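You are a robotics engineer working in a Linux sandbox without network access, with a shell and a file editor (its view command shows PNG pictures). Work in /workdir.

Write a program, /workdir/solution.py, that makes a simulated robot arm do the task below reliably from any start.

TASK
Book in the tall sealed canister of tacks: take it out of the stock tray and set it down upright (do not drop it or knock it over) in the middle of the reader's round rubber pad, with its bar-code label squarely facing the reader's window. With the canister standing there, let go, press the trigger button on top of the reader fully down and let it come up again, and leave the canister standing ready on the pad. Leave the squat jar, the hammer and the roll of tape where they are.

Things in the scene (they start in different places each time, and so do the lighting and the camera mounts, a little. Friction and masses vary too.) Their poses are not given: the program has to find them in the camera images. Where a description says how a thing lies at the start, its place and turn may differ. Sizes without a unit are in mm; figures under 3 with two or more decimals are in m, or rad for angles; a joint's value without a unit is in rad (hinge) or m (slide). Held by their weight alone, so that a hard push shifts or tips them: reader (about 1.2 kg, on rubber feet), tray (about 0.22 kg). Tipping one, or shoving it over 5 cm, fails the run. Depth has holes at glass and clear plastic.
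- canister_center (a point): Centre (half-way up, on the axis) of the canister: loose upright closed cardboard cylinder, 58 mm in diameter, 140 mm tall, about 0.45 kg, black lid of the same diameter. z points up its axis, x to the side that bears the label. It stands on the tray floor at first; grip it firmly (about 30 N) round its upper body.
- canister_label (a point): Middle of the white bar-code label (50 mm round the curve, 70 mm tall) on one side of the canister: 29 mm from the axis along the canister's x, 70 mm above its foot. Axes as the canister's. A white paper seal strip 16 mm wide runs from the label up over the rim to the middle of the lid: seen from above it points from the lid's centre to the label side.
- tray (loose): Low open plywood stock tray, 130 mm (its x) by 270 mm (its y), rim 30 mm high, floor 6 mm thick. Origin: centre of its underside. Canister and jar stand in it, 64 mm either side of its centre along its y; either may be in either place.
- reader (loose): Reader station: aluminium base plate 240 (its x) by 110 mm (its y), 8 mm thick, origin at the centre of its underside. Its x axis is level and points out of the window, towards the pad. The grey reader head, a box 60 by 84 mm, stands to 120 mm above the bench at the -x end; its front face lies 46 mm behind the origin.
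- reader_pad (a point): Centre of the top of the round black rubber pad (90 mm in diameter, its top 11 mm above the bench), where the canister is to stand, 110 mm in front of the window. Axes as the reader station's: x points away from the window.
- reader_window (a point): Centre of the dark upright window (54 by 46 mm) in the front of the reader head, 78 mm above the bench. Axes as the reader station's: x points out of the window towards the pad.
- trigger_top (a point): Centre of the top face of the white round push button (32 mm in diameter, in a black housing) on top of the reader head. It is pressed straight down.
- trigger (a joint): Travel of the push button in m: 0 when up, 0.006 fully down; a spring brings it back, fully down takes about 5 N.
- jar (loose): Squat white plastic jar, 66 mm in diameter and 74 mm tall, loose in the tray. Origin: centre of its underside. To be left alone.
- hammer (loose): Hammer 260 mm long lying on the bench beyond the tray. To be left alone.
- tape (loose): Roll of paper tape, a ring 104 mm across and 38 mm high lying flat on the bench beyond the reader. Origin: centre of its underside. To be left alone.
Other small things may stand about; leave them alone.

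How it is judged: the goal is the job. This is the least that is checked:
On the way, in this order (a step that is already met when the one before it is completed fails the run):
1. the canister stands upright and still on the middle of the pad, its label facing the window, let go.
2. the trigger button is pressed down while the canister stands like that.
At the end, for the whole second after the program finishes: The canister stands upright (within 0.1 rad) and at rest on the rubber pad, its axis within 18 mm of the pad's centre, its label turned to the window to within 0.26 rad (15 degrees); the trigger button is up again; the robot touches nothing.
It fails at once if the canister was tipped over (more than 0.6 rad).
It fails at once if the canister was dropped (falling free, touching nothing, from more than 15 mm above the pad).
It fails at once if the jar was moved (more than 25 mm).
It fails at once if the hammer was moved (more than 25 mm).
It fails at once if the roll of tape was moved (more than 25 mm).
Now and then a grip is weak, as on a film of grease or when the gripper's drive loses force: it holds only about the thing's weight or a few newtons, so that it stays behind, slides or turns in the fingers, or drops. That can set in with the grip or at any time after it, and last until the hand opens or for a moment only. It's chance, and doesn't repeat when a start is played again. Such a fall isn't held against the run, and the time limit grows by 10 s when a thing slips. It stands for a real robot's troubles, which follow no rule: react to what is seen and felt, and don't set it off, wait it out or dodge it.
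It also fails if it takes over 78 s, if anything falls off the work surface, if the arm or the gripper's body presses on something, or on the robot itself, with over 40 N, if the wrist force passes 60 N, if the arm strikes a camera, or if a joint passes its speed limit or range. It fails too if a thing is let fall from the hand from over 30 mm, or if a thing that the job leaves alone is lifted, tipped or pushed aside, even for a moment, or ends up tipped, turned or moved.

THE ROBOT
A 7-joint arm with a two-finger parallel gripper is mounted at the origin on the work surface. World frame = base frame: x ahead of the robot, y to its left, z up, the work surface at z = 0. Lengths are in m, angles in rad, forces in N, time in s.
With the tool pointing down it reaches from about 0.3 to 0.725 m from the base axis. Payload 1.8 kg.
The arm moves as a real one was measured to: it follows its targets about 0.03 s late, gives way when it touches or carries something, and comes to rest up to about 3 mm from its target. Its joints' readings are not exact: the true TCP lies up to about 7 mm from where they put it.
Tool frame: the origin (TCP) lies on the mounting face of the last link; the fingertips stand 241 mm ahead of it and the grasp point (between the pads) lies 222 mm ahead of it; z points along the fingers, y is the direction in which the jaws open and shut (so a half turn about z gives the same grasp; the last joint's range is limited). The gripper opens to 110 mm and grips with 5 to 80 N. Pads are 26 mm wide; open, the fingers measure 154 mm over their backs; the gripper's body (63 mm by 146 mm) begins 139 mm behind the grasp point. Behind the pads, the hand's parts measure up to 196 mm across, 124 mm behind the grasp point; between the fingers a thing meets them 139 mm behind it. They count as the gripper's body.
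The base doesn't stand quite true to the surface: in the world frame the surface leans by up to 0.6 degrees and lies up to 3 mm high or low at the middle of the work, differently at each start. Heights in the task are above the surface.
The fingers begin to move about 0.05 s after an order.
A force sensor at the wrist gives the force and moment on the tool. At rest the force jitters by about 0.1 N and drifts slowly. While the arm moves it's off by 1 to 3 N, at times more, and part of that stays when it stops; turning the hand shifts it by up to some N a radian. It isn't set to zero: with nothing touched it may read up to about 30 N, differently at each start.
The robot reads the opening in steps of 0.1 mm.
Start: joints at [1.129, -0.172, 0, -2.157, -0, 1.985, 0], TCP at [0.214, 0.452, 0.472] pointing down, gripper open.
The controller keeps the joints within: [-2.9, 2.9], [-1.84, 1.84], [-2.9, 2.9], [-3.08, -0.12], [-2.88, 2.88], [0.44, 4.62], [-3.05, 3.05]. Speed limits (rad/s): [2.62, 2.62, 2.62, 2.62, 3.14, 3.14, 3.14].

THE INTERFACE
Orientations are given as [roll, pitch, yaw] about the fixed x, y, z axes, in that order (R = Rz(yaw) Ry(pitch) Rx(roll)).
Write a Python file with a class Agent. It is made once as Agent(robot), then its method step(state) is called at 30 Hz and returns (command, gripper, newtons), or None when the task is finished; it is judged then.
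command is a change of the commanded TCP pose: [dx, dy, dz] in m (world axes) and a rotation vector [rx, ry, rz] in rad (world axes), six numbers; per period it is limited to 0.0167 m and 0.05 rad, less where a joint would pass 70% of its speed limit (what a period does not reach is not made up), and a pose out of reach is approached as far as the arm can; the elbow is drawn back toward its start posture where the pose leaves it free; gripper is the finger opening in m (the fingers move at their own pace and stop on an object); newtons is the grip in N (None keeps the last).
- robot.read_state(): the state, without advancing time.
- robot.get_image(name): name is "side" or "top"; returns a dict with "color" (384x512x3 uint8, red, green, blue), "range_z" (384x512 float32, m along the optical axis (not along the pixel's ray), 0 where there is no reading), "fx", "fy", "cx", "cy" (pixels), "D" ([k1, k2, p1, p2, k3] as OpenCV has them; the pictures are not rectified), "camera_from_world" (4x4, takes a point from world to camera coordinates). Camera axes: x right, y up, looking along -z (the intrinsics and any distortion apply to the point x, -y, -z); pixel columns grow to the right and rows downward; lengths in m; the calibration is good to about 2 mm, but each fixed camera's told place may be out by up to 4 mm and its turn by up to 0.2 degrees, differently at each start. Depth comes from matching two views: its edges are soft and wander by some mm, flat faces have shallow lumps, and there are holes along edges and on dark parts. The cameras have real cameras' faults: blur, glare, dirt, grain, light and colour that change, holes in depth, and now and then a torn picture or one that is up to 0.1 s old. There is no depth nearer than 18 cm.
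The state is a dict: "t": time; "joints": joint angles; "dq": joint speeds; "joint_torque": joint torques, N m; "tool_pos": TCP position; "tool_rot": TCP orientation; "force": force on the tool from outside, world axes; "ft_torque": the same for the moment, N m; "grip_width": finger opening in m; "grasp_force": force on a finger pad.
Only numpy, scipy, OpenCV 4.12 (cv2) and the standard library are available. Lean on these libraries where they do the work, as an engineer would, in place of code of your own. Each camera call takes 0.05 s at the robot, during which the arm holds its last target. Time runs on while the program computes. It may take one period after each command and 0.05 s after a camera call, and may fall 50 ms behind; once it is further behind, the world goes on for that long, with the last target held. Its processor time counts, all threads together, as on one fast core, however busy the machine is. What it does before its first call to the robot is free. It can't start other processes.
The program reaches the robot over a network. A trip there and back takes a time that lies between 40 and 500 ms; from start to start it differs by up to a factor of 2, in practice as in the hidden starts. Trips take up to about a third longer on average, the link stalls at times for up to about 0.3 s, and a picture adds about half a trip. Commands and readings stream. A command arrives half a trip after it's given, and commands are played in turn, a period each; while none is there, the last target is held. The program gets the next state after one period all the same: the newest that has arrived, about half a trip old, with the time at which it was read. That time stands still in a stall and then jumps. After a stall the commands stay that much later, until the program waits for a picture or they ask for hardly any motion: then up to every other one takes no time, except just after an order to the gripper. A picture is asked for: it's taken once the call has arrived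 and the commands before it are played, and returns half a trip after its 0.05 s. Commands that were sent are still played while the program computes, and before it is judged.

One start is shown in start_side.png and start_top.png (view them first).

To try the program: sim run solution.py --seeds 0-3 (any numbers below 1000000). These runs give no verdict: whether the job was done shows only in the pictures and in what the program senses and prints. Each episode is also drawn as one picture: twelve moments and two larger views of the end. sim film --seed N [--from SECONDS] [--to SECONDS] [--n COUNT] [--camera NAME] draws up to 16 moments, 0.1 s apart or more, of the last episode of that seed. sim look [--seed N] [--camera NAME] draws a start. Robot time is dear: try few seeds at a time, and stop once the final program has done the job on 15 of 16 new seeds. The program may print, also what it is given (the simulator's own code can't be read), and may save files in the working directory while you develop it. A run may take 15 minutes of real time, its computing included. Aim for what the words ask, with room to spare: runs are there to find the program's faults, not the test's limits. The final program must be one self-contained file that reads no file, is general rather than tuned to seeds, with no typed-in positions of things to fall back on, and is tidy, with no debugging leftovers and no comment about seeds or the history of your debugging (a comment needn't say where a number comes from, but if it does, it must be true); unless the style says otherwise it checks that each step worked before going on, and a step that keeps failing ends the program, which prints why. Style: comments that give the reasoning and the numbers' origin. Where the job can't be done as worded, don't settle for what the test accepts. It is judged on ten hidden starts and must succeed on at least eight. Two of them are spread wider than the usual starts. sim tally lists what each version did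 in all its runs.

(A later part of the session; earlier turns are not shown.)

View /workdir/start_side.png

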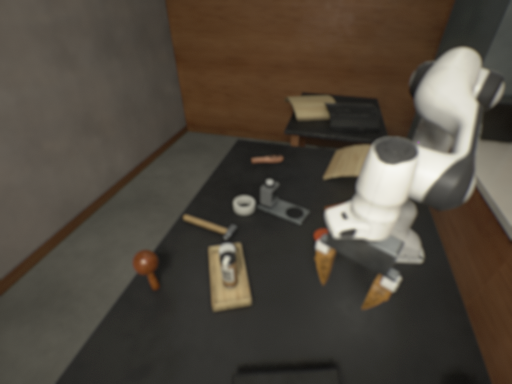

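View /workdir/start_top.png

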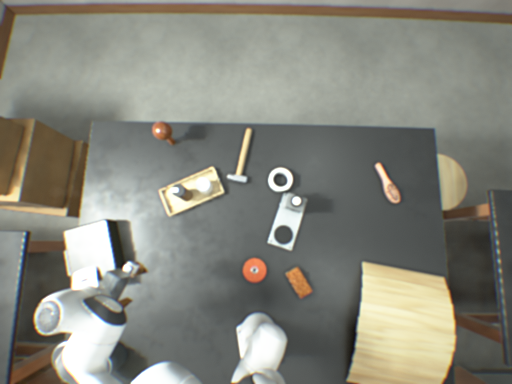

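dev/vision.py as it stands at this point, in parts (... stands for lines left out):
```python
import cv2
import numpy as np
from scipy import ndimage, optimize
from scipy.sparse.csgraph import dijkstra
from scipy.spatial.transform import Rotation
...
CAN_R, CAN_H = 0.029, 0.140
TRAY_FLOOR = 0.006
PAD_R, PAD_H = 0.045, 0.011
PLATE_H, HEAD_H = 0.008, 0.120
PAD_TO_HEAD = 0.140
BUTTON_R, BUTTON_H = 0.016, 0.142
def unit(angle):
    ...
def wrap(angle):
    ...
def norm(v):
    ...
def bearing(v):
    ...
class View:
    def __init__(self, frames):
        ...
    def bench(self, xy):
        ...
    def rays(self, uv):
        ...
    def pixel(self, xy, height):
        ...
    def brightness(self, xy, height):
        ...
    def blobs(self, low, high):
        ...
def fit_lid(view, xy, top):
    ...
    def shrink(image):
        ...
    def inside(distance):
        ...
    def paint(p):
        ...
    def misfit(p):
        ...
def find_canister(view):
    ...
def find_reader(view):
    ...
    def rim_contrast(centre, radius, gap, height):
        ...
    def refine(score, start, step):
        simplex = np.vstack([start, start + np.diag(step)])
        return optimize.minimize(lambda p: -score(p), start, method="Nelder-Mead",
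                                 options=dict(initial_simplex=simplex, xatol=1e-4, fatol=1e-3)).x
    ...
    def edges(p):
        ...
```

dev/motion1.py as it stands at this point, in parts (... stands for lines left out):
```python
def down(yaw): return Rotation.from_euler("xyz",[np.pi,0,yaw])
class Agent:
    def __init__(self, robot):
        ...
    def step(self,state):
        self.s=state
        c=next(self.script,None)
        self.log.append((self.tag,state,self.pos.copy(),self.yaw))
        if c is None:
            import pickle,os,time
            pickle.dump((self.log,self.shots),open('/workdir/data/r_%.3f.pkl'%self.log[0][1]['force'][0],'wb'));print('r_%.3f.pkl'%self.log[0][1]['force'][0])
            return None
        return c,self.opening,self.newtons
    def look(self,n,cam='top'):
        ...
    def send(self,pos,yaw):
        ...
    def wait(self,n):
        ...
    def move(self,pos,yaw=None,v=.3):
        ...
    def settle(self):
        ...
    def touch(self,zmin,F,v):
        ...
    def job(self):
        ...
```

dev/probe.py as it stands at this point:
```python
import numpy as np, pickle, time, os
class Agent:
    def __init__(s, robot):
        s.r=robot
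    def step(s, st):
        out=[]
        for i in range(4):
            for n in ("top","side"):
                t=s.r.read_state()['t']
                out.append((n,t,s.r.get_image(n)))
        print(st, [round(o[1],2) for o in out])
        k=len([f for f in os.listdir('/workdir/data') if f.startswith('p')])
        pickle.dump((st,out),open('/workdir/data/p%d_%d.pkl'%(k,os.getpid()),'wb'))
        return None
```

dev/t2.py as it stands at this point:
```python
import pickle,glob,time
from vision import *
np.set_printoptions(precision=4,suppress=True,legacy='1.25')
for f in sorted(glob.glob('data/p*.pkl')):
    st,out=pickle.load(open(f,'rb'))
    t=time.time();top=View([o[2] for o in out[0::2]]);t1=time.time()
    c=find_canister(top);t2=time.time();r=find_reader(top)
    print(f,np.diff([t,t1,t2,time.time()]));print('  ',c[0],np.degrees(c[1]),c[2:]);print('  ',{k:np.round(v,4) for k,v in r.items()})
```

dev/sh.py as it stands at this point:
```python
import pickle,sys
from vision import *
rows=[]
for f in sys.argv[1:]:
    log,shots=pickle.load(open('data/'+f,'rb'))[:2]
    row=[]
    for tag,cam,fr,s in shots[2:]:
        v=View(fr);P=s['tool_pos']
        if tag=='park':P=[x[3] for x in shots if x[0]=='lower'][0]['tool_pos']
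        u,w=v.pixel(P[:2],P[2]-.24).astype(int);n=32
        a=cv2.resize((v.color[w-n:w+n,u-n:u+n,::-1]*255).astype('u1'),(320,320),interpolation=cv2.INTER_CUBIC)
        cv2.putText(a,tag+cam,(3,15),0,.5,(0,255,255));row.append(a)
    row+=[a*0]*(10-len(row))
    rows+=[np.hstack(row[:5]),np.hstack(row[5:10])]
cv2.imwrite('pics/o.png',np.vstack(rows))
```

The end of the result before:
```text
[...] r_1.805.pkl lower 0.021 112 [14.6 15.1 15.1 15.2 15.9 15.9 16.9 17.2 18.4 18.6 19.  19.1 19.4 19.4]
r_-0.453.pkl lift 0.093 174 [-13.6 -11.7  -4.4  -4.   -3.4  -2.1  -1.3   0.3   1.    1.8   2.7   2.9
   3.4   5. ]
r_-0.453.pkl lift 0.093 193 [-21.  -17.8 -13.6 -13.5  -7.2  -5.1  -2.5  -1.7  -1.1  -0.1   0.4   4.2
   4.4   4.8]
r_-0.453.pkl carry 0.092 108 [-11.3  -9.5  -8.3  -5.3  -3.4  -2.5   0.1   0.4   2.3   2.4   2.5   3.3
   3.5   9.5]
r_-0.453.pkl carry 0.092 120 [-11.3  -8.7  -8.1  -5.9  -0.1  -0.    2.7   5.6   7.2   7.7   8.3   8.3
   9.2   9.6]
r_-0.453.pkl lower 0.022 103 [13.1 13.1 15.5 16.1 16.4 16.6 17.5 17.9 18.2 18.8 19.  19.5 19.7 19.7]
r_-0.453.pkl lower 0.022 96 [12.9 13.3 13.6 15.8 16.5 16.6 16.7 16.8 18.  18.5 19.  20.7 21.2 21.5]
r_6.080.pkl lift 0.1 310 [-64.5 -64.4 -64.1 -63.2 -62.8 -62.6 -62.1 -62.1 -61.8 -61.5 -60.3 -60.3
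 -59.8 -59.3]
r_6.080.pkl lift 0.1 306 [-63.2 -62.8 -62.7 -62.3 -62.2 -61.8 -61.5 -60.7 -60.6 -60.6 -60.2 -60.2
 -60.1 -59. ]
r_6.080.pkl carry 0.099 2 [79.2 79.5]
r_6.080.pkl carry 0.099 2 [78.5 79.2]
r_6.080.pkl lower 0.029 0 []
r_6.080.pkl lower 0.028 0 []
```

```bash
cd /workdir; cat > solution.py <<'E'
"""Book in the canister: stand it on the reader's pad, label to the window, and press the trigger.

The top camera finds things roughly by height and then exactly by colour. Camera and arm
disagree by up to a centimetre, so the placed canister is measured against the pad with the
same camera, which cancels that, and is set right before the trigger is pressed. Every contact
is found by force. The job is a generator that yields one command per period.

Units are m, rad, N and s. A "height" is measured from the bench, a "z" in the world frame.
"""
from collections import deque, namedtuple

import cv2
import numpy as np
from scipy import ndimage, optimize
from scipy.spatial import cKDTree

cv2.setNumThreads(1)

# From the task's description.
DT = 1 / 30
CAN_R, CAN_H = 0.029, 0.140
STRIP_HALF, LABEL_HALF = 0.008, 0.025    # half the widths of the seal strip and the label
LABEL_TOP, LABEL_FOOT = 0.035, 0.105     # the label's edges, measured down from the lid
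TRAY_FLOOR, TRAY_RIM = 0.006, 0.030
PAD_R, PAD_H = 0.045, 0.011
HEAD_H = 0.120
PAD_TO_HEAD = 0.140                      # 110 mm to the window and half the head's 60 mm
BUTTON_R = 0.016
TCP_TO_GRASP, TCP_TO_TIP = 0.222, 0.241
OPEN, GRIP_N = 0.110, 30.0

# Not in the description; measured in the cameras' pictures.
BUTTON_H = 0.142
LID_SKIRT = 0.018                        # how far the black lid comes down the wall

# The grasp is 25 mm above the canister's centre, so that it hangs upright, and leaves 64 mm of
# finger on it, so that a short slide does not lose it.
GRASP_DEPTH = 0.045
# Fingertip heights. At the first the canister clears the tray's rim even when it has slid to
# the very tips; at the second the empty hand clears canister and button by more than 50 mm.
CARRY_H = CAN_H + TRAY_RIM + 0.008
TRAVEL_H = 0.21

# Placement (distance, angle). The task allows 18 mm and 0.26 rad. A placement outside AIM is
# corrected; ACCEPT still leaves room for the error of the measurement itself.
AIM = (0.006, 0.09)
ACCEPT = (0.011, 0.15)
# Of the 78 s, a correction takes about 13 s and the press with the last look about 15 s.
LAST_POLISH = 42.0
MAX_GRASPS = 5

Canister = namedtuple("Canister", "xy label top")    # label: its heading; top: the lid's height
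Reader = namedtuple("Reader", "pad button")


class Failure(Exception):
    """The job cannot go on."""


class BadGrip(Exception):
    """The canister is not held as it should be; it is worth looking and grasping again."""


def unit(angle):
    return np.stack([np.cos(angle), np.sin(angle)], -1)


def bearing(v):
    return np.arctan2(v[1], v[0])


def wrap(angle):
    return (angle + np.pi) % (2 * np.pi) - np.pi


def norm(v):
    return np.linalg.norm(v, axis=-1)


# ---------------------------------------------------------------------------------- seeing

class View:
    """Pictures of a still scene from one camera, merged, with the bench's plane fitted."""

    def __init__(self, frames):
        f = frames[0]
        self.K = np.array([[f["fx"], 0, f["cx"]], [0, f["fy"], f["cy"]], [0, 0, 1.0]])
        self.D = np.asarray(f["D"], float)
        self.T = np.diag([1.0, -1, -1, 1]) @ f["camera_from_world"]    # to OpenCV's axes
        self.eye = np.linalg.inv(self.T)[:3, 3]

        # Medians outvote a torn picture. Holes (zeros) sort first and are skipped.
        self.color = np.median([f["color"] for f in frames], axis=0) / 255
        self.grey = self.color.mean(-1)
        depths = np.sort([f["range_z"] for f in frames], axis=0)
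        v, u = np.nonzero(depths[-1])
        count = (depths[:, v, u] > 0).sum(0)
        depth = (depths[-1 - count // 2, v, u] + depths[-1 - (count - 1) // 2, v, u]) / 2
        points = self.eye + self.rays(np.c_[u, v]) * depth[:, None]

        # Only what lies ahead of the base and about within reach matters.
        points = points[(norm(points[:, :2]) < 0.9) & (points[:, 0] > 0.1)]
        self.xy, z = points[:, :2], points[:, 2]
        self.plane = np.zeros(3)
        for tolerance in (0.025, 0.012, 0.008):
            on = abs(z - self.bench(self.xy)) < tolerance
            self.plane = np.linalg.lstsq(np.c_[self.xy[on], np.ones(on.sum())], z[on], rcond=None)[0]
        self.height = z - self.bench(self.xy)

    def bench(self, xy):
        return xy @ self.plane[:2] + self.plane[2]

    def rays(self, uv):
        """World directions of pixels, scaled to unit depth."""
        n = cv2.undistortPoints(uv.reshape(-1, 1, 2).astype(float), self.K, self.D)[:, 0]
        return (np.c_[n, np.ones(len(n))] @ self.T[:3, :3]).reshape(*uv.shape[:-1], 3)

    def pixel(self, xy, height):
        points = np.concatenate([xy, (self.bench(xy) + height)[..., None]], -1).reshape(-1, 3)
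        points = points @ self.T[:3, :3].T + self.T[:3, 3]
        return cv2.projectPoints(points, np.zeros(3), np.zeros(3), self.K, self.D)[0].reshape(xy.shape)

    def rim_contrast(self, centres, radius, height):
        """Brightness a pixel (4.5 mm) outside level circles less that inside, at 24 places each."""
        ring = unit(np.linspace(0, 2 * np.pi, 24, endpoint=False))

        def brightness(r):
            uv = self.pixel(centres[..., None, :] + r * ring, height)
            return ndimage.map_coordinates(self.grey, [uv[..., 1], uv[..., 0]], order=1, mode="nearest")

        return brightness(radius + 0.0045) - brightness(radius - 0.0045)

    def blobs(self, low, high):
        """The points between two heights, as (xy, height) of groups that touch in a 10 mm grid."""
        keep = (self.height > low) & (self.height < high)
        xy, height = self.xy[keep], self.height[keep]
        cell = tuple(((xy + 0.9) / 0.01).astype(int).T)
        grid = np.zeros((181, 181), bool)
        grid[cell] = True
        label = ndimage.label(grid, np.ones((3, 3)))[0][cell]
        # The lid, the smallest thing sought, fills about 130 pixels; specks are depth noise.
        return [(xy[label == k], height[label == k]) for k in np.flatnonzero(np.bincount(label) > 30)]

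    def obstacles(self, low, canister):
        """A search tree of what stands higher than `low`, but for the canister and the raised arm."""
        xy = np.vstack([np.empty((0, 2))] + [xy for xy, _ in self.blobs(low, TRAVEL_H - 0.02)])
        return cKDTree(xy[norm(xy - canister.xy) > CAN_R + 0.015])


def fit_lid(view, xy, top):
    """Centre and label heading of a canister near xy, and the strip's contrast over the misfit.

    The lid is only 14 pixels across, too few for edges or centroids. So the canister is drawn
    as the camera would see it, and its place, turn, blur and the strip's glare are fitted to
    the picture. The colours of its parts and of the backdrop follow by linear least squares,
    which makes the fit independent of the lighting.
    """
    half, fine = 14, 2    # the patch's half width in pixels; samples per pixel
    size = 2 * half + 1
    u0, v0 = np.round(view.pixel(xy, top)).astype(int)
    grid = (np.arange(size * fine) + 0.5) / fine - 0.5 - half
    rays = view.rays(np.stack(np.meshgrid(grid + u0, grid + v0), -1))
    slope = rays[..., :2] / -rays[..., 2:]
    at_lid = view.eye[:2] + slope * (view.eye[2] - view.bench(xy) - top) - xy
    lean = np.maximum(norm(slope), 1e-6)    # a ray's level run per metre of fall
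    outward = slope / lean[..., None]
    around = np.arctan2(at_lid[..., 1], at_lid[..., 0])
    backdrop = [np.ones_like(around)] + [f(k * around) for k in range(1, 5) for f in (np.cos, np.sin)]

    def shrink(image):
        return image.reshape(size, fine, size, fine, -1).mean((1, 3))

    def inside(distance):
        """An edge one sample wide, so that the drawing changes smoothly with the pose."""
        return np.clip(distance / 0.003 + 0.5, 0, 1)

    used = norm(shrink(at_lid)) < CAN_R + 0.012
    seen = view.color[v0 - half:v0 + half + 1, u0 - half:u0 + half + 1][used] ** 2.2    # linear light

    def draw(p):
        """p: shift in x and y (mm), heading, blur (pixels), widening of the strip (mm)."""
        q = at_lid - p[:2] / 1000
        along, across, glare = unit(p[2]), unit(p[2] + np.pi / 2), p[4] / 1000
        lid = inside(CAN_R - norm(q))
        strip = (inside(STRIP_HALF + glare - abs(q @ across)) * inside(q @ along + glare)
                 * inside(CAN_R + glare - norm(q)))
        # Rays that pass the lid may meet the wall, after a level run of `run`.
        nearest = -(q * outward).sum(-1)
        miss = norm(q + nearest[..., None] * outward)
        run = nearest - np.sqrt(np.maximum(CAN_R ** 2 - miss ** 2, 0))
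        wall = inside(CAN_R - miss) * (nearest > 0) * inside(CAN_H * lean - run) * (1 - lid)
        hit = q + run[..., None] * outward
        arc = CAN_R * abs(np.arctan2(hit @ across, hit @ along))
        upper = inside(LABEL_TOP * lean - run)
        paper = (upper * inside(STRIP_HALF - arc)
                 + (1 - upper) * inside(LABEL_HALF - arc) * inside(LABEL_FOOT * lean - run))
        skirt = inside(LID_SKIRT * lean - run)
        parts = [lid, wall * paper, wall * (1 - paper) * skirt, wall * (1 - paper) * (1 - skirt)]
        parts += [(1 - lid - wall) * shade for shade in backdrop]
        parts = np.stack([strip] + [part * (1 - strip) for part in parts], -1).astype(np.float32)
        A = shrink(cv2.GaussianBlur(parts, (0, 0), p[3] * fine))[used].astype(float)
        colors = np.linalg.solve(A.T @ A + 1e-3 * np.eye(A.shape[1]), A.T @ seen)
        return (A @ colors - seen).ravel(), (colors[0] - colors[1]).mean()

    def misfit(p):
        residual, contrast = draw(p)
        return residual @ residual if contrast > 0 else np.inf

    start = min((np.array([0, 0, a, 1.0, 0.5]) for a in np.arange(0, 2 * np.pi, 0.26)), key=misfit)
    scale = np.array([1, 1, 0.07, 0.2, 1])
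    p = optimize.least_squares(
        lambda p: draw(p)[0], start, x_scale=scale, max_nfev=12, ftol=1e-3,
        jac=lambda p: optimize.approx_fprime(p, lambda x: draw(x)[0], 0.05 * scale),
        bounds=([-12, -12, -np.inf, 0.5, -1], [12, 12, np.inf, 2.5, 4])).x
    residual, contrast = draw(p)
    return xy + p[:2] / 1000, wrap(p[2]), contrast / residual.std()


def find_canister(view):
    """The standing canister: a top of the lid's size and height with a white strip on it."""
    best, best_quality = None, 5.0    # real lids score above 14
    for xy, height in view.blobs(0.10, 0.19):
        top = np.percentile(height, 65)    # the lower points belong to the wall
        lid = xy[height > top - 0.015]
        sides = cv2.minAreaRect(lid.astype(np.float32))[1]
        if abs(top - CAN_H - TRAY_FLOOR) < 0.014 and 0.04 < min(sides) and max(sides) < 0.08:
            centre, label, quality = fit_lid(view, lid.mean(0), top)
            if quality > best_quality:
                best, best_quality = Canister(centre, label, top), quality
    return best


def peak(score, start):
    """The place near `start` where `score` is highest."""
    options = dict(initial_simplex=np.vstack([start, start + 0.002 * np.eye(2)]), xatol=1e-4, fatol=1e-3)
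    return optimize.minimize(lambda p: -score(p), start, method="Nelder-Mead", options=options).x


def find_button(view, near):
    """Centre of the white disc within 24 mm of `near`."""
    def whiteness(centres):
        return -view.rim_contrast(centres, BUTTON_R, BUTTON_H).mean(-1)

    offsets = np.linspace(-0.024, 0.024, 13)
    spots = near + np.stack(np.meshgrid(offsets, offsets), -1).reshape(-1, 2)
    button = peak(whiteness, spots[whiteness(spots).argmax()])
    return button if whiteness(button) > 0.08 else None    # real buttons score above 0.3


def find_reader(view):
    """The reader: a box of the head's size with a dark disc before one of its long faces."""
    best, best_score = None, 0.02    # real pads score above 0.2
    for xy, height in view.blobs(0.10, 0.19):
        head, sides, turn = cv2.minAreaRect(xy.astype(np.float32))
        if abs(np.median(height) - HEAD_H) > 0.012 or min(sides) < 0.045 or not 0.07 < max(sides) < 0.12:
            continue
        forward = np.radians(turn) + (sides[0] > sides[1]) * np.pi / 2
        turns = forward + np.add.outer([0, np.pi], np.linspace(-0.5, 0.5, 35)).ravel()
        reaches = PAD_TO_HEAD + np.linspace(-0.008, 0.008, 5)
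        pads = (head + np.multiply.outer(reaches, unit(turns))).reshape(-1, 2)
        # The lower quartile asks for an edge nearly all round, which the tape's hole, being
        # smaller, does not give.
        scores = np.percentile(view.rim_contrast(pads, PAD_R, PAD_H), 25, axis=-1)
        if scores.max() > best_score:
            pad = peak(lambda p: view.rim_contrast(p, PAD_R, PAD_H).mean(), pads[scores.argmax()])
            button = find_button(view, np.array(head))
            if button is not None and abs(norm(button - pad) - PAD_TO_HEAD) < 0.015:
                best, best_score = Reader(pad, button), scores.max()
    return best


def hangs_low(view, xy, foot):
    """Whether the side camera sees the held canister's wall below where its foot should be."""
    q = view.xy - xy
    # Only the near wall counts: at the foot's edge the depth smears down and away.
    wall = (norm(q) < CAN_R + 0.016) & (q @ unit(bearing(view.eye[:2] - xy)) > 0.008)
    # The wall gives about two points per mm of height, the smear up to five in all.
    return (wall & (view.height > TRAY_RIM + 0.008) & (view.height < foot - 0.012)).sum() > 12


# -------------------------------------------------------------------------------- planning

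def placement_error(canister, reader):
    """Distance from the pad's centre, and the turn that brings the label to face the window.

    The button is on the reader's centre line, so from the pad it gives the window's heading.
    """
    return norm(canister.xy - reader.pad), wrap(bearing(reader.button - reader.pad) - canister.label)


def placed(canister, reader, limits):
    distance, turn = placement_error(canister, reader)
    return distance < limits[0] and abs(turn) < limits[1]


def grasp_yaw(view, canister, pad, turn):
    """A yaw that keeps the last joint near mid-range at both ends and the fingers off others.

    With the tool down, the last joint's angle is the hand's bearing less its yaw.
    """
    others = view.obstacles(canister.top - GRASP_DEPTH - 0.035, canister)

    def cost(yaw):
        backs = canister.xy + np.outer([-0.07, 0.07], unit(yaw + np.pi / 2))
        crowding = max(0.0, 0.04 - others.query(backs)[0].min())
        return max(abs(yaw - bearing(canister.xy)), abs(yaw + turn - bearing(pad))) + 25 * crowding

    return min(bearing(canister.xy) + np.linspace(-2.2, 2.2, 45), key=cost)


def bezier(start, control, end, s):
    s = np.asarray(s)[..., None]
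    return (1 - s) ** 2 * start + 2 * s * (1 - s) * control + s ** 2 * end


def carry_control(view, canister, pad):
    """Control point of a short curve to the pad that goes round whatever a canister that has
    slid could strike (the jar, the head) and passes over as few low things as it can."""
    tall, low = view.obstacles(TRAY_RIM + 0.012, canister), view.obstacles(0.014, canister)

    def cost(control):
        path = bezier(canister.xy, control, pad, np.linspace(0, 1, 30))
        steps = norm(np.diff(path, axis=0))
        crowding = max(0.0, CAN_R + 0.035 - tall.query(path)[0].min())
        over_things = steps[low.query(path[1:])[0] < CAN_R + 0.005].sum()
        out_of_reach = max(0.0, 0.33 - norm(path).min(), norm(path).max() - 0.70)
        return steps.sum() + over_things + 30 * (crowding + out_of_reach)

    span = pad - canister.xy
    return min((canister.xy + along * span + aside * unit(bearing(span) + np.pi / 2)
                for along in (0.5, 0.25, 0.0, 0.75) for aside in np.linspace(-0.3, 0.3, 21)), key=cost)


# ---------------------------------------------------------------------------------- acting

class Agent:
    def __init__(self, robot):
        self.robot = robot
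        self.state = None
        self.recent = deque(maxlen=5)     # the last states with distinct times
        self.pos = self.yaw = None        # the commanded pose; the tool always points down
        self.opening = OPEN
        self.view = None                  # the latest view from the top camera
        self.hand_offset = np.zeros(2)    # near the reader: the hand as seen, less as commanded
        self.script = self.job()

    def step(self, state):
        self.state = state
        if self.pos is None:
            self.pos, self.yaw = np.array(state["tool_pos"]), state["tool_rot"][2]
        if not self.recent or state["t"] > self.recent[-1]["t"]:
            self.recent.append(state)
        try:
            return next(self.script), self.opening, GRIP_N
        except StopIteration:
            self.say("done")
        except Failure as failure:
            self.say(f"stopped: {failure}")
        return None

    def say(self, text):
        print(f"{self.state['t']:5.1f} s  {text}")

    # Senses

    def photograph(self, camera, count):
        return View([self.robot.get_image(camera) for _ in range(count)])

    def find(self, finder, what, fresh=True):
        """Run a finder on the top view, with new pictures if it comes up empty."""
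        for attempt in range(3):
            if fresh or attempt:
                self.view = self.photograph("top", 3)
            found = finder(self.view)
            if found is not None:
                return found
        raise Failure(f"cannot see {what}")

    def force(self):
        """The wrist force, averaged over the last states. Only its changes mean anything."""
        return np.mean([s["force"] for s in self.recent], axis=0)

    def check_held(self):
        # The pads give a little: the 58 mm canister reads as about 56 mm.
        if not 0.048 < self.state["grip_width"] < 0.064:
            raise BadGrip("the canister is not between the fingers")

    # Motions

    def tips_at(self, xy, height):
        """The TCP position that puts the fingertips at this place and height."""
        return np.r_[xy, self.view.bench(xy) + height + TCP_TO_TIP]

    def command(self, pos, yaw):
        change = np.r_[pos - self.pos, 0, 0, yaw - self.yaw]
        self.pos, self.yaw = pos, yaw
        return change

    def move(self, end, yaw=None, speed=0.35, control=None, holding=False):
        """Go smoothly to a pose, straight or curving towards `control` (x, y)."""
        start, start_yaw, start_force = self.pos, self.yaw, self.force()
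        turn = 0.0 if yaw is None else yaw - start_yaw
        middle = (start + end) / 2
        if control is not None:
            middle[:2] = control
        # The profile 3s^2 - 2s^3 peaks at 1.5 times its mean speed and 6 / duration^2 in
        # acceleration. The limits are 1.2 rad/s and 1.2 m/s^2, half that with the canister.
        length = norm(np.diff(bezier(start, middle, end, np.linspace(0, 1, 20)), axis=0)).sum()
        duration = max(1.5 * length / speed, 1.5 * abs(turn) / 1.2,
                       np.sqrt(6 * length / (0.6 if holding else 1.2)), 0.2)
        for s in np.linspace(0, 1, int(duration / DT) + 2)[1:]:
            if holding:
                self.check_held()
            # The canister's weight and the sensor's error in motion stay below 10 N together.
            if norm(self.force() - start_force) > 20:
                yield self.command(np.array(self.state["tool_pos"]), self.yaw)
                raise Failure("the hand met something on its way")
            s = s * s * (3 - 2 * s)
            yield self.command(bezier(start, middle, end, s), start_yaw + s * turn)

    def rest(self, seconds):
        """Hold the pose, by the clock of the states, which stands still while the link stalls."""
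        until = self.state["t"] + seconds
        while self.state["t"] < until:
            yield np.zeros(6)

    def settle(self):
        """Wait until the states, which lag the commands, show the arm still and on target."""
        yield from self.rest(0.3)
        for _ in range(2):
            until = self.state["t"] + 1.5
            while self.state["t"] < until:
                still = np.ptp([s["tool_pos"] for s in self.recent], axis=0).max() < 0.0005
                # At rest the arm is up to 3 mm off, and the canister pulls it down by as much.
                if still and norm(self.state["tool_pos"] - self.pos) < 0.007:
                    return
                yield np.zeros(6)
            # Motion that the controller cut short is not made up, so it is ordered again.
            target, yaw = self.pos, self.yaw
            self.pos = np.array(self.state["tool_pos"])
            self.yaw += wrap(self.state["tool_rot"][2] - yaw)
            yield from self.move(target, yaw, speed=0.1)
        raise Failure("the arm does not reach its target")

    def set_jaws(self, opening, speed):
        """Move the jaws slowly; at their own pace they would knock the canister about."""
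        for self.opening in np.linspace(self.opening, opening, int(abs(opening - self.opening) / speed / DT) + 2):
            yield np.zeros(6)

    def feel_down(self, expected, newtons, holding=False):
        """From rest, go down until something pushes back with `newtons`, at rest too.

        Returns the (z, force) readings, or None if nothing is met by 15 mm below z `expected`.
        The command leads the newest reading only by a set distance. The arm gives way at 1.5
        to 3.5 N/mm, so this bounds the force whatever the link's delay.
        """
        zero, sag = self.force()[2], self.pos[2] - self.state["tool_pos"][2]
        trace, speed = [], 0.0
        while True:
            if holding:
                self.check_held()
            z, push = self.state["tool_pos"][2], self.state["force"][2] - zero
            trace.append((z, push))
            if min(s["force"][2] - zero for s in list(self.recent)[-2:]) > newtons:
                yield from self.rest(0.3)
                if self.force()[2] - zero > 0.8 * newtons:
                    return np.array(trace + [(self.state["tool_pos"][2], self.force()[2] - zero)])
            if z < expected - 0.015:
                return None
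            far = z > expected + 0.018
            # A push holds the arm back from its command, by up to 1 mm per N.
            lead = (0.009 if far else 0.004) + 0.001 * np.clip(push, 0, newtons)
            wanted = np.clip((self.pos[2] - (z + sag - lead)) / DT, 0, 0.04 if far else 0.012)
            speed = min(wanted, speed + 0.2 * DT)
            yield self.command(self.pos - [0, 0, speed * DT], self.yaw)

    def rise(self):
        """Straight up to the travelling height."""
        above = self.tips_at(self.pos[:2], TRAVEL_H)
        if above[2] > self.pos[2]:
            yield from self.move(above, speed=0.2)

    def inspect(self):
        """Swing the arm aside, away from under the top camera, and find the canister."""
        yield from self.rise()
        # 0.55 rad at this radius is 0.25 m aside, over twice the hand's half width.
        here = bearing(self.pos)
        aside = here + np.copysign(0.55, here - bearing(self.view.eye))
        yield from self.move(self.tips_at(0.48 * unit(aside), TRAVEL_H + 0.02))
        yield from self.settle()
        return self.find(find_canister, "the canister standing upright")

    # Steps of the job

    def grasp(self, xy, yaw, top):
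        """Close on the canister from above. Returns the vertical force with the hand empty."""
        self.opening = OPEN
        yield from self.move(self.tips_at(xy, TRAVEL_H), yaw)
        yield from self.move(self.tips_at(xy, top - GRASP_DEPTH - (TCP_TO_TIP - TCP_TO_GRASP)), speed=0.15)
        yield from self.settle()
        empty = self.force()[2]
        self.opening = 0.09
        yield from self.set_jaws(0.05, speed=0.06)
        self.opening = 0.0
        yield from self.rest(0.5)
        self.check_held()
        return empty

    def set_down(self, expected):
        """Lower the canister until it stands, near z `expected` or higher if it slid; let go."""
        if (yield from self.feel_down(expected, 3.5, holding=True)) is None:
            raise Failure("nothing is felt under the canister")
        yield from self.release()

    def release(self):
        self.opening = max(self.state["grip_width"], 0.05)
        yield from self.set_jaws(0.075, speed=0.06)
        self.opening = OPEN
        until = self.state["t"] + 2.0
        while self.state["grip_width"] < OPEN - 0.01:
            if self.state["t"] > until:
                raise Failure("the gripper does not open")
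            yield np.zeros(6)

    def transfer(self, canister, reader):
        """Take the canister from where it stands and stand it on the pad, label to the window."""
        distance, turn = placement_error(canister, reader)
        on_pad = distance < 0.025
        # A correction keeps the jaws as they were, along the line where the offset is known.
        keep_yaw = on_pad and abs(self.yaw + turn - bearing(reader.pad)) < 2.4
        yaw = self.yaw if keep_yaw else grasp_yaw(self.view, canister, reader.pad, turn)
        start, goal = canister.xy - self.hand_offset, reader.pad - self.hand_offset
        empty = yield from self.grasp(start, yaw, canister.top)
        grasp_z, width = self.pos[2], self.state["grip_width"]

        lifted = self.pos + [0, 0, 0.015] if on_pad else self.tips_at(start, CARRY_H)
        yield from self.move(lifted, speed=0.12, holding=True)
        yield from self.settle()
        self.check_held()
        # A weak grip shows as missing weight (4.4 N nominal), as a drive that has lost its
        # force, as pads closing in on the lid's edge, or as a canister that hangs low.
        foot = canister.top - CAN_H + lifted[2] - grasp_z
        if (empty - self.force()[2] < 2.2 or self.state["grasp_force"] < GRIP_N / 2
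                or width - self.state["grip_width"] > 0.0015
                or not on_pad and hangs_low(self.photograph("side", 1), start, foot)):
            yield from self.feel_down(grasp_z, 3.5, holding=True)
            raise BadGrip("the canister slides in the fingers")

        # The bench leans, so the height is carried over rather than z.
        slope = self.view.bench(goal) - self.view.bench(start)
        control = None if on_pad else carry_control(self.view, canister, reader.pad)
        yield from self.move(np.r_[goal, lifted[2] + slope], yaw + turn, 0.2, control, holding=True)
        yield from self.settle()
        yield from self.set_down(grasp_z + slope + PAD_H + CAN_H - canister.top)

    def place(self, canister, reader):
        """Transfer the canister until it is seen to stand right."""
        corrected = False
        for _ in range(MAX_GRASPS):
            was_on_pad = placement_error(canister, reader)[0] < 0.025
            try:
                yield from self.transfer(canister, reader)
                released_at = self.pos[:2]
                corrected = was_on_pad
            except BadGrip as trouble:
                self.say(f"{trouble}; letting go and looking again")
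                released_at = None
                yield from self.release()
            canister = yield from self.inspect()
            distance, turn = placement_error(canister, reader)
            self.say(f"canister {1000 * distance:.1f} mm from the pad's centre, label {np.degrees(turn):.1f} degrees off")

            # The jaws centre the canister between them, so along their line it marks where the
            # hand truly was. More than 15 mm is beyond the errors of camera and arm.
            if released_at is not None and norm(canister.xy - released_at) < 0.025:
                jaws = unit(self.yaw + np.pi / 2)
                self.hand_offset += jaws * np.clip((canister.xy - released_at - self.hand_offset) @ jaws, -0.015, 0.015)
            if placed(canister, reader, ACCEPT if corrected or self.state["t"] > LAST_POLISH else AIM):
                return
        raise Failure(f"the canister does not stand right after {MAX_GRASPS} grasps")

    def press(self, reader):
        """Press the button to its stop with the shut fingers, and let it come up."""
        # The tips are narrow along the jaws' line, where the hand's offset is known, so the
        # yaw is kept. Should they land on the housing, places round about are tried.
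        self.opening = 0.0
        for aside, turn in ((0, 0), (0.008, 0), (0.008, np.pi), (0.008, np.pi / 2), (0.008, -np.pi / 2)):
            xy = reader.button - self.hand_offset + aside * unit(self.yaw + turn)
            touching = self.tips_at(xy, BUTTON_H)
            if not aside:
                yield from self.move(self.tips_at(xy, TRAVEL_H))
            yield from self.move(touching + [0, 0, 0.016], speed=0.15)
            yield from self.settle()
            # 9 N is well past the spring's 5 N, and far from upsetting the reader.
            trace = yield from self.feel_down(touching[2] - 0.006, 9.0)
            yield from self.move(touching + [0, 0, 0.016], speed=0.05)
            if trace is not None:
                # The button yields over 6 mm under its spring before the stop; anything rigid
                # shows no force until the last mm or so.
                above_stop = trace[:, 0] - trace[-1, 0]
                spring = trace[(above_stop > 0.003) & (above_stop < 0.0055), 1]
                if len(spring) and 1.2 < np.median(spring) < 6.0:
                    self.say(f"trigger pressed to its stop with {trace[-1, 1]:.1f} N")
                    return
            self.say("the button's travel was not felt")
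        raise Failure("the trigger cannot be pressed")

    def job(self):
        reader = self.find(find_reader, "the reader")
        canister = self.find(find_canister, "the canister", fresh=False)
        for _ in range(2):
            yield from self.place(canister, reader)
            yield from self.press(reader)
            before = canister = yield from self.inspect()
            if placed(canister, reader, (0.014, 0.2)):
                return
            self.say("the canister no longer stands right")
        raise Failure("the canister does not stay in place")
E
cat > dev/wrap.py <<'E'

_A=Agent
class Agent(_A):
    def __init__(s,r):
        super().__init__(r); s.log=[]; s.shots=[]
    def tag(s):
        g=s.script;n=[]
        while g is not None and hasattr(g,'gi_code'): n.append(g.gi_code.co_name); g=g.gi_yieldfrom
        return '/'.join(n[1:])
    def photograph(s,cam,n):
        fr=[s.robot.get_image(cam) for _ in range(n)]; s.shots.append(('',cam,fr,s.state)); return View(fr)
    def step(s,st):
        c=super().step(st)
        s.log.append((s.tag(),st,s.pos.copy(),s.yaw))
        if c is None:
            import pickle
            n='r_%.3f.pkl'%s.log[0][1]['force'][0];print(n,s.hand_offset)
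            pickle.dump((s.log,s.shots),open('/workdir/data/'+n,'wb'))
        return c
E
cat > dev/t4.py <<'E'
import pickle,glob,time,sys
sys.path.insert(0,'.')
from solution import *
np.set_printoptions(precision=4,suppress=True,legacy='1.25')
T=[]
for f in sorted(glob.glob('data/p*.pkl')):
    st,out=pickle.load(open(f,'rb'))
    t=time.time();v=View([o[2] for o in out[0:6:2]]);c=find_canister(v);r=find_reader(v);t1=time.time()
    d,turn=placement_error(c,r);y=grasp_yaw(v,c,r.pad,turn);k=carry_control(v,c,r.pad)
    print(c,r,round(turn,2),round(y,2),round(t1-t,2),round(time.time()-t1,2))
    im=cv2.resize((v.color[...,::-1]*255).astype('u1'),None,fx=2,fy=2)
    for p in v.pixel(v.obstacles(.014,c).data,0.):cv2.circle(im,tuple((p*2).astype(int)),0,(255,0,0),-1)
    for p in v.pixel(v.obstacles(.042,c).data,0.):cv2.circle(im,tuple((p*2).astype(int)),0,(0,0,255),-1)
    for p in v.pixel(bezier(c.xy,k,r.pad,np.linspace(0,1,20)),0.):cv2.circle(im,tuple((p*2).astype(int)),12,(0,255,0),1)
    T.append(im[240:620,260:760])
cv2.imwrite('pics/o.png',np.vstack([np.hstack(T[:3]),np.hstack(T[3:])]))
E
OMP_NUM_THREADS=1 python3 dev/t4.py
```

View /workdir/pics/o.png

```text
Canister(xy=array([0.559 , 0.1883]), label=2.4412472357840826, top=0.1438862634288797) Reader(pad=array([ 0.3679, -0.2454]), button=array([ 0.5065, -0.2089])) -2.18 0.92 0.3 0.02
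Canister(xy=array([0.4943, 0.0922]), label=1.516507965276766, top=0.14553443557952306) Reader(pad=array([ 0.3738, -0.2393]), button=array([ 0.5135, -0.2747])) -1.76 1.18 0.51 0.04
Canister(xy=array([0.5979, 0.169 ]), label=1.2495631706806716, top=0.14672002837326573) Reader(pad=array([ 0.5157, -0.3001]), button=array([ 0.6493, -0.253 ])) -0.91 0.58 0.44 0.04
Canister(xy=array([0.5192, 0.0935]), label=1.1685511269221136, top=0.1470184882347501) Reader(pad=array([ 0.5046, -0.1148]), button=array([ 0.6434, -0.1365])) -1.32 0.68 0.39 0.05
Canister(xy=array([0.5587, 0.0681]), label=0.6393112775250591, top=0.1436357556324604) Reader(pad=array([ 0.524 , -0.3226]), button=array([ 0.659 , -0.2742])) -0.3 0.32 0.5 0.05
Canister(xy=array([0.4916, 0.3689]), label=2.592190254268276, top=0.1468624971371678) Reader(pad=array([ 0.4905, -0.258 ]), button=array([ 0.6287, -0.2896])) -2.82 1.44 0.5 0.05
```

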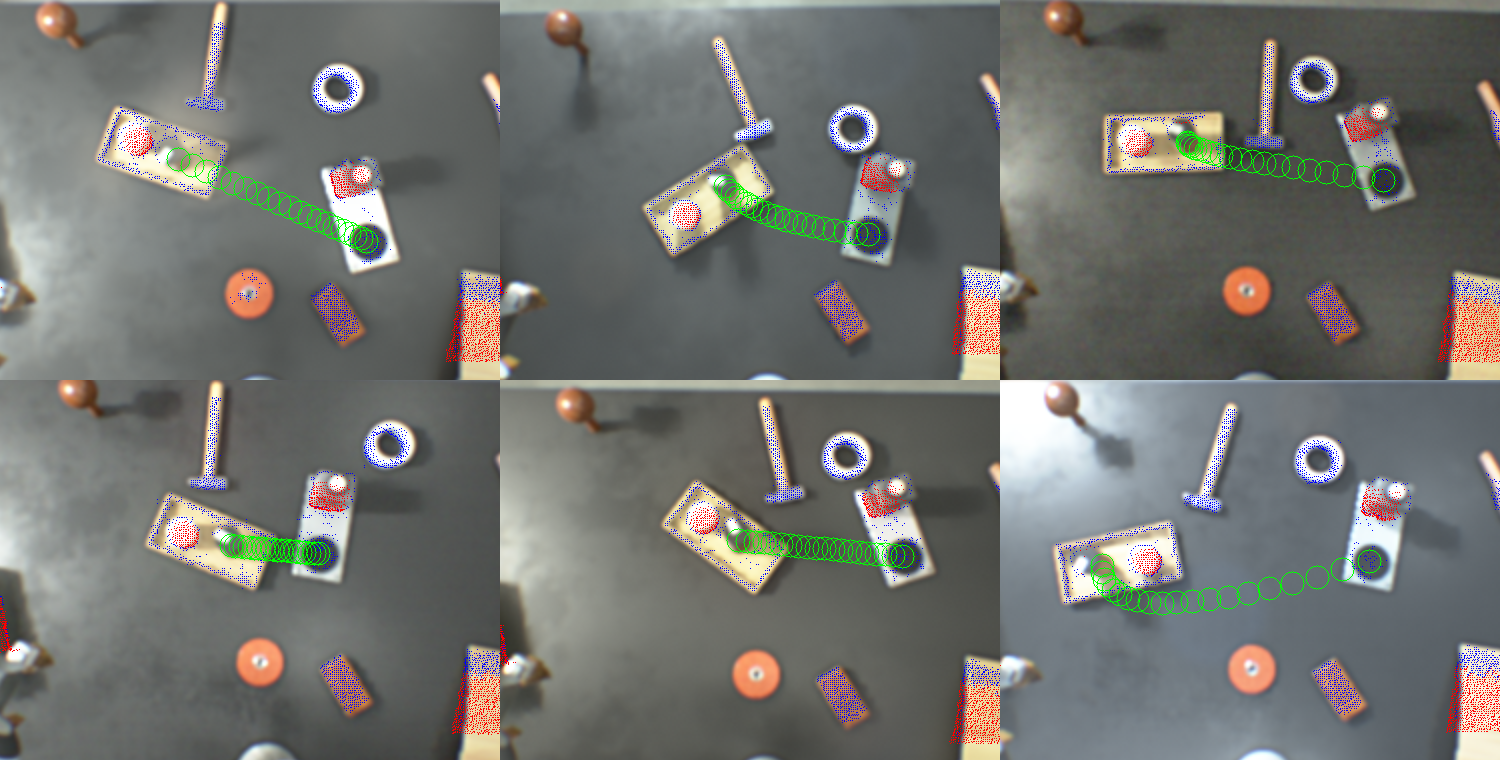

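```bash
cd /workdir; python3 - <<'E'
s=open('solution.py').read()
s=s.replace("""        length = norm(np.diff(bezier(start, middle, end, np.linspace(0, 1, 20)), axis=0)).sum()
""","""        knots = np.linspace(0, 1, 200)
        run = np.r_[0, norm(np.diff(bezier(start, middle, end, knots), axis=0)).cumsum()]
        length = run[-1]
""")
s=s.replace("""            yield self.command(bezier(start, middle, end, s), start_yaw + s * turn)""","""            pos = bezier(start, middle, end, np.interp(s * length, run, knots))
            yield self.command(pos, start_yaw + s * turn)""")
s=s.replace("before = canister = yield","canister = yield")
open('solution.py','w').write(s)
E
cat solution.py dev/wrap.py > dev/a2.py; sim run dev/a2.py --seeds 3-6
```

```text
seed 3: ran (31.08 s, 0.35 s of it while the program computed)
  peaks (forces smoothed over 0.04 s; joint_speed as a share of its limit): {'wrist_N': 14.61, 'joint_speed': 0.3}
  printed:
     19.1 s  canister 5.9 mm from the pad's centre, label 4.7 degrees off
     25.9 s  trigger pressed to its stop with 13.7 N
     28.6 s  done
    r_5.555.pkl [-0.00351656 -0.00471033]
seed 4: ran (43.57 s, 0.53 s of it while the program computed)
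  peaks (forces smoothed over 0.04 s; joint_speed as a share of its limit): {'wrist_N': 16.96, 'joint_speed': 0.43}
  printed:
     19.5 s  canister 6.2 mm from the pad's centre, label 9.7 degrees off
     31.7 s  canister 2.3 mm from the pad's centre, label 0.8 degrees off
     38.2 s  trigger pressed to its stop with 12.4 N
     41.1 s  done
    r_-13.754.pkl [-0.00027569  0.00449384]
seed 5: ran (48.77 s, 0.64 s of it while the program computed)
  peaks (forces smoothed over 0.04 s; joint_speed as a share of its limit): {'wrist_N': 18.27, 'joint_speed': 0.35}
  printed:
     22.1 s  canister 7.5 mm from the pad's centre, label 7.5 degrees off
     35.1 s  canister 2.8 mm from the pad's centre, label -7.1 degrees off
     42.9 s  trigger pressed to its stop with 14.7 N
     46.0 s  done
    r_2.773.pkl [-0.00955683 -0.00229977]
seed 6: ran (49.5 s, 0.95 s of it while the program computed)
  peaks (forces smoothed over 0.04 s; joint_speed as a share of its limit): {'wrist_N': 16.3, 'joint_speed': 0.29}
  printed:
     23.1 s  canister 7.9 mm from the pad's centre, label 0.4 degrees off
     36.2 s  canister 0.6 mm from the pad's centre, label 2.6 degrees off
     43.9 s  trigger pressed to its stop with 14.6 N
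     46.8 s  done
    r_-6.243.pkl [-0.00300818  0.00579604]
seed 3 drawn, picture: /workdir/pics/film_13_3.png
seed 4 drawn, picture: /workdir/pics/film_13_4.png
seed 5 drawn, picture: /workdir/pics/film_13_5.png
seed 6 drawn, picture: /workdir/pics/film_13_6.png
4 run
```

```bash
cd /workdir; cat > dev/t5.py <<'E'
import pickle,glob,time,sys
sys.path.insert(0,'.')
from solution import *
np.set_printoptions(precision=4,suppress=True,legacy='1.25')
rows=[];DS=[]
for f in sys.argv[1:]:
    log,shots=pickle.load(open('data/'+f,'rb'))
    row=[];r=None
    for _,cam,fr,s in shots:
        if cam!='top':continue
        v=View(fr);c=find_canister(v);r=r or find_reader(v)
        if c is None: continue
        g=np.linspace(.055,-.055,330);X,Y=np.meshgrid(g,g,indexing='ij')
        a=cv2.remap(v.color.astype('f4'),v.pixel(np.stack([X,Y],-1)+c.xy,c.top).astype('f4'),None,cv2.INTER_CUBIC)
        a=(a.clip(0,1)[...,::-1]*255).astype('u1').copy()
        P=lambda d:(int(165-d[1]*3000),int(165-d[0]*3000))
        cv2.circle(a,(165,165),87,(0,255,0));cv2.line(a,(165,165),P(.05*unit(c.label)),(0,0,255));cv2.line(a,P(.035*unit(bearing(r.button-r.pad))),P(.05*unit(bearing(r.button-r.pad))),(255,0,0))
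        row.append(a);print(f,round(s['t'],1),c.xy,round(np.degrees(c.label),1),round(c.top,4))
    rows.append(np.hstack((row+[a*0]*4)[:4]))
cv2.imwrite('pics/o.png',np.vstack(rows))
E
python3 dev/t5.py r_5.555.pkl r_-13.754.pkl r_2.773.pkl r_-6.243.pkl
```

View /workdir/pics/o.png

```text
r_5.555.pkl 0.0 [0.519  0.0933] 66.7 0.1481
r_5.555.pkl 19.1 [ 0.5008 -0.1194] -13.5 0.1526
r_5.555.pkl 28.6 [ 0.5008 -0.1194] -13.7 0.1521
r_-13.754.pkl 0.0 [0.5586 0.0682] 36.3 0.1442
r_-13.754.pkl 19.5 [ 0.5189 -0.319 ] 10.0 0.1519
r_-13.754.pkl 31.7 [ 0.5217 -0.3223] 19.0 0.1519
r_-13.754.pkl 41.1 [ 0.522  -0.3229] 19.3 0.1501
r_2.773.pkl 0.0 [0.4915 0.3689] 148.4 0.1469
r_2.773.pkl 22.1 [ 0.4831 -0.257 ] -20.4 0.1498
r_2.773.pkl 35.1 [ 0.488  -0.2592] -5.7 0.1492
r_2.773.pkl 46.0 [ 0.4912 -0.2584] -10.0 0.1489
r_-6.243.pkl 0.0 [0.4448 0.2347] -68.2 0.1443
r_-6.243.pkl 23.1 [ 0.4564 -0.2146] -17.4 0.1483
r_-6.243.pkl 36.2 [ 0.4628 -0.2184] -19.6 0.1489
r_-6.243.pkl 46.8 [ 0.4627 -0.2182] -20.1 0.149
```

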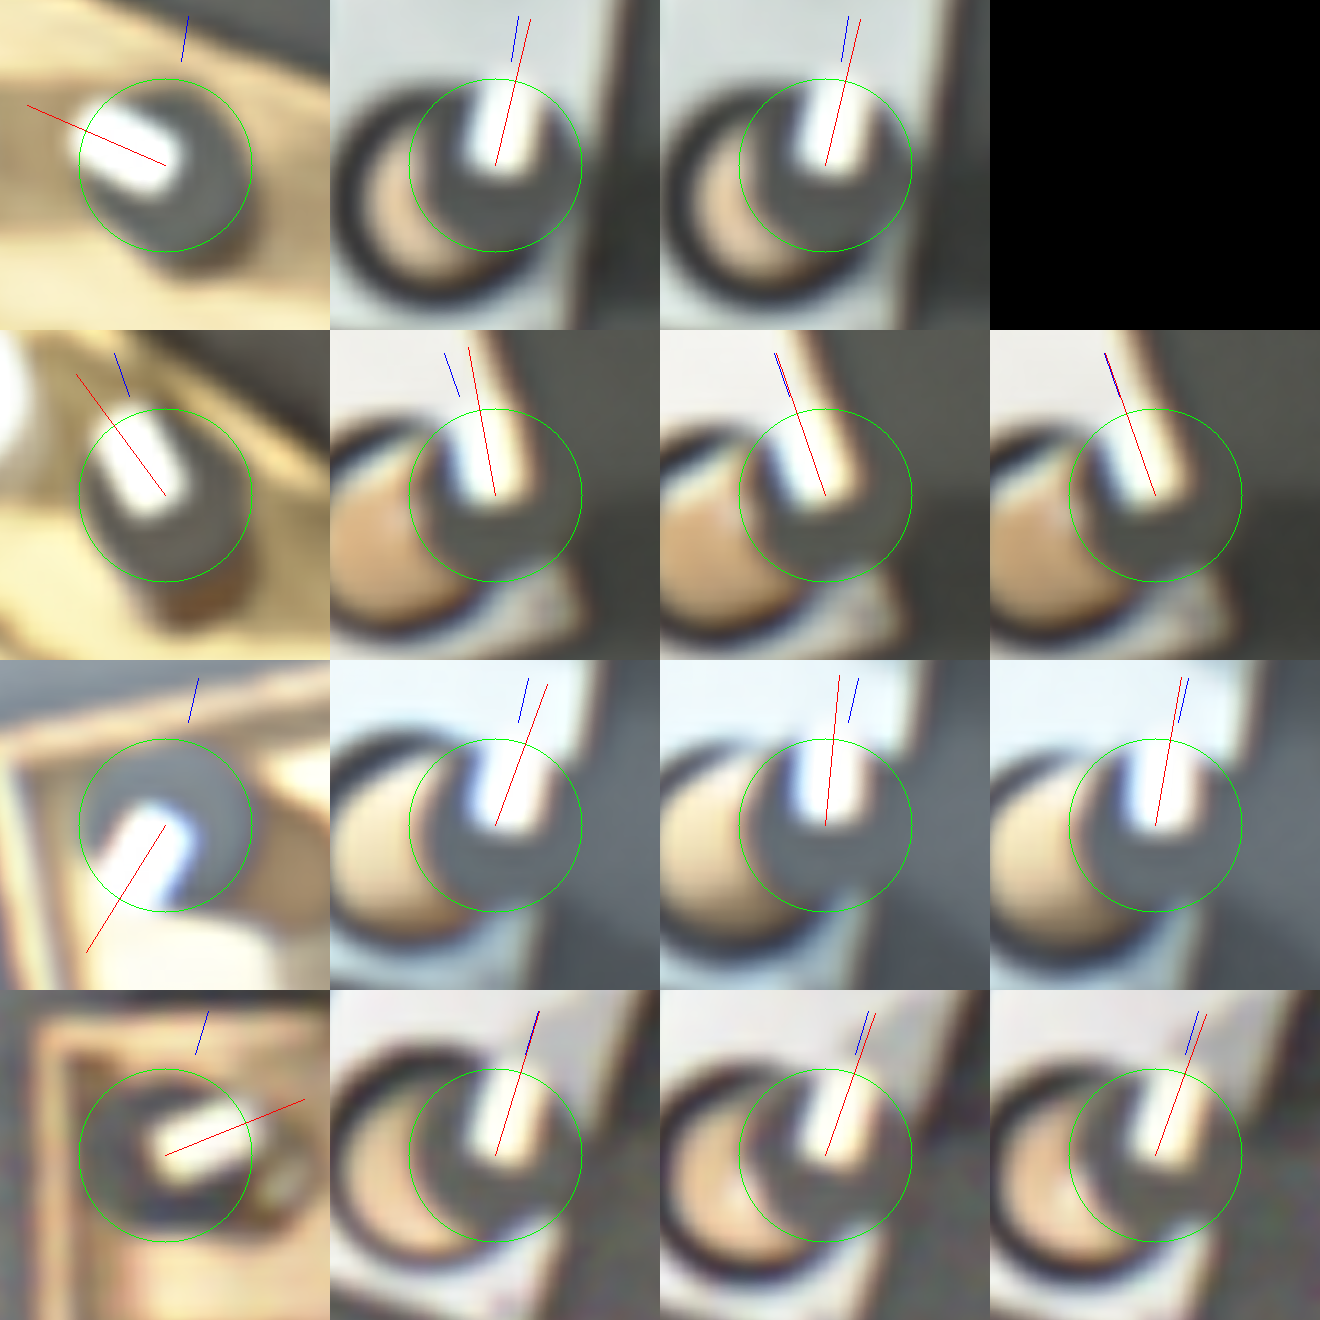

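```bash
cd /workdir; cat > dev/ds.py <<'E'
import pickle,glob,sys
sys.path.insert(0,'.')
from solution import *
# sequences of (view, rough centre, top, hand rotation accumulated while holding)
out=[]
for f in sorted(glob.glob('data/r_*.pkl')):
    log,shots=pickle.load(open(f,'rb'))
    t=np.array([l[1]['t'] for l in log]);y=np.unwrap([l[1]['tool_rot'][2] for l in log]);held=np.array([l[1]['grasp_force']>15 and l[1]['grip_width']>.045 for l in log])
    acc=np.r_[0,np.cumsum(np.diff(y)*held[1:])]
    seq=[]
    for tag,cam,fr,s in shots:
        if cam!='top' or tag in('carry','bhover'):continue
        v=View(fr);c=find_canister(v)
        if c is None: continue
        b=min(v.blobs(.1,.19),key=lambda b:norm(b[0].mean(0)-c.xy));lid=b[0][b[1]>c.top-.015].mean(0)
        v.xy=v.height=None;v.color=v.color.astype('f4');v.grey=v.grey.astype('f4')
        seq.append((v,c,lid,np.interp(s['t'],t,acc)))
    out.append((f,seq))
pickle.dump(out,open('data/ds.pkl','wb'))
E
cat > dev/t6.py <<'E'
import pickle,sys
sys.path.insert(0,'.')
from solution import *
np.set_printoptions(precision=1,suppress=True,linewidth=200)
def strip_fit(v,c,rad=.024,gamma=1,w=(.299,.587,.114),leak=0,full=False):
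    n=10;u0,v0=np.round(v.pixel(c.xy,c.top)).astype(int);g=np.arange(-n,n+1)
    rays=v.rays(np.stack(np.meshgrid(g+u0,g+v0),-1));q=(v.eye[:2]+rays[...,:2]/-rays[...,2:]*(v.eye[2]-v.bench(c.xy)-c.top)-c.xy)*1e3
    I=(v.color[v0-n:v0+n+1,u0-n:u0+n+1]@w)**gamma
    wt=np.clip((rad*1e3-norm(q))/4+.5,0,1)*np.clip((q@unit(c.label)+14)/4,0,1)*np.clip((21-abs(q@unit(c.label+np.pi/2)))/4,0,1);m=wt>0;q,I,wt=q[m],I[m],wt[m]
    from scipy.special import ndtr
    def res(p):
        u=q@unit(p[0])-p[1];a=q@unit(p[0]+np.pi/2)-p[2]
        S=(ndtr((p[3]-a)/p[4])-ndtr((-p[3]-a)/p[4]))*ndtr(u/p[4])
        return wt*(p[5]+(p[6]-p[5])*np.minimum(S*(p[7] if leak else 1),1)-I)
    r=optimize.least_squares(res,[c.label,-2,0,9,3.5,I.min(),I.max(),1.2],x_scale=[.05,1,1,1,1,.05,.05,.1])
    if full:return r.x,r.fun.std()/(r.x[6]-r.x[5])
    return r.x[0]
if __name__=='__main__':
  DS=pickle.load(open('data/ds.pkl','rb'))
  V={'cur':lambda v,c:c.label}
  for rad in(.018,.021,.024,.027):
    for gm in(1,2.2):V['s%g g%g'%(rad,gm)]=lambda v,c,rad=rad,gm=gm:strip_fit(v,c,rad,gm)
  V['green']=lambda v,c:strip_fit(v,c,.021,1,(0,1,0))
  V['clip']=lambda v,c:strip_fit(v,c,.021,2.2,leak=1)
  for k,fn in V.items():
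    E=[]
    for f,seq in DS:
        a=np.array([fn(v,c)-acc for v,c,l,acc in seq]);E.append(np.degrees(wrap(np.diff(a))))
    e=np.concatenate(E);print('%-12s rms %.1f'%(k,np.sqrt((e**2).mean())),*E)
  print([f for f,_ in DS])
E
python3 dev/ds.py; python3 dev/t6.py
```

```text
cur          rms 4.8 [-1.8] [-9.7 -0.7  0.3] [-0.4 -2.4 -0.4] [8.8] [-7.4  7.2 -4.3] [-4.6 -0.1] [-0.3]
s0.018 g1    rms 2.1 [-2.] [ 1.1  0.5 -0.3] [ 2.8 -1.1  0.8] [-2.3] [ 3.4  4.7 -2.2] [ 1.4 -0.6] [0.4]
s0.018 g2.2  rms 2.2 [-2.4] [ 1.   0.7 -0.5] [ 2.7 -1.5  0.5] [-2.1] [ 3.   5.5 -2.7] [ 0.7 -0.4] [0.2]
s0.021 g1    rms 1.7 [-1.7] [-0.2 -0.1 -0.2] [ 3.2 -2.1  0.4] [-1.] [ 0.9  4.  -1.4] [ 1.5 -0.3] [-0.2]
s0.021 g2.2  rms 1.6 [-2.] [-0.4 -0.3 -0.2] [ 2.6 -2.1  0.1] [-0.7] [ 0.3  4.  -1.3] [ 1.2 -0.2] [-0.2]
s0.024 g1    rms 1.2 [-2.2] [ 0.1 -0.7 -0.2] [ 1.9 -1.5  0.1] [-0.5] [ 0.5  2.4 -0.3] [ 1.7 -0.2] [-0.3]
s0.024 g2.2  rms 1.2 [-2.6] [-0.1 -0.8 -0.2] [ 1.1 -1.5  0.1] [-0.2] [-0.   2.6 -0.4] [ 1.4 -0.2] [-0.2]
s0.027 g1    rms 1.0 [-1.4] [ 1.  -1.3  0. ] [0.4 0.2 0.2] [-1.1] [1.9 0.7 0.6] [ 1.6 -0.1] [-0.2]
s0.027 g2.2  rms 1.0 [-2.3] [ 0.8 -1.4 -0. ] [ 0.1 -0.   0.1] [-0.8] [1.5 1.  0. ] [ 1.4 -0.1] [-0.2]
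green        rms 1.8 [-2.9] [-0.8  0.1 -0.1] [ 2.7 -1.4 -0. ] [-1.5] [ 0.6  4.3 -1.5] [ 1.5 -0.7] [-0.3]
clip         rms 2.0 [-1.6] [-0.2  0.1 -0.2] [ 2.9 -2.8  0.3] [-0.7] [-1.9  5.3 -1.1] [0.8 0.5] [0.9]
['data/r_-0.453.pkl', 'data/r_-13.754.pkl', 'data/r_-6.243.pkl', 'data/r_1.805.pkl', 'data/r_2.773.pkl', 'data/r_5.555.pkl', 'data/r_6.080.pkl']
```

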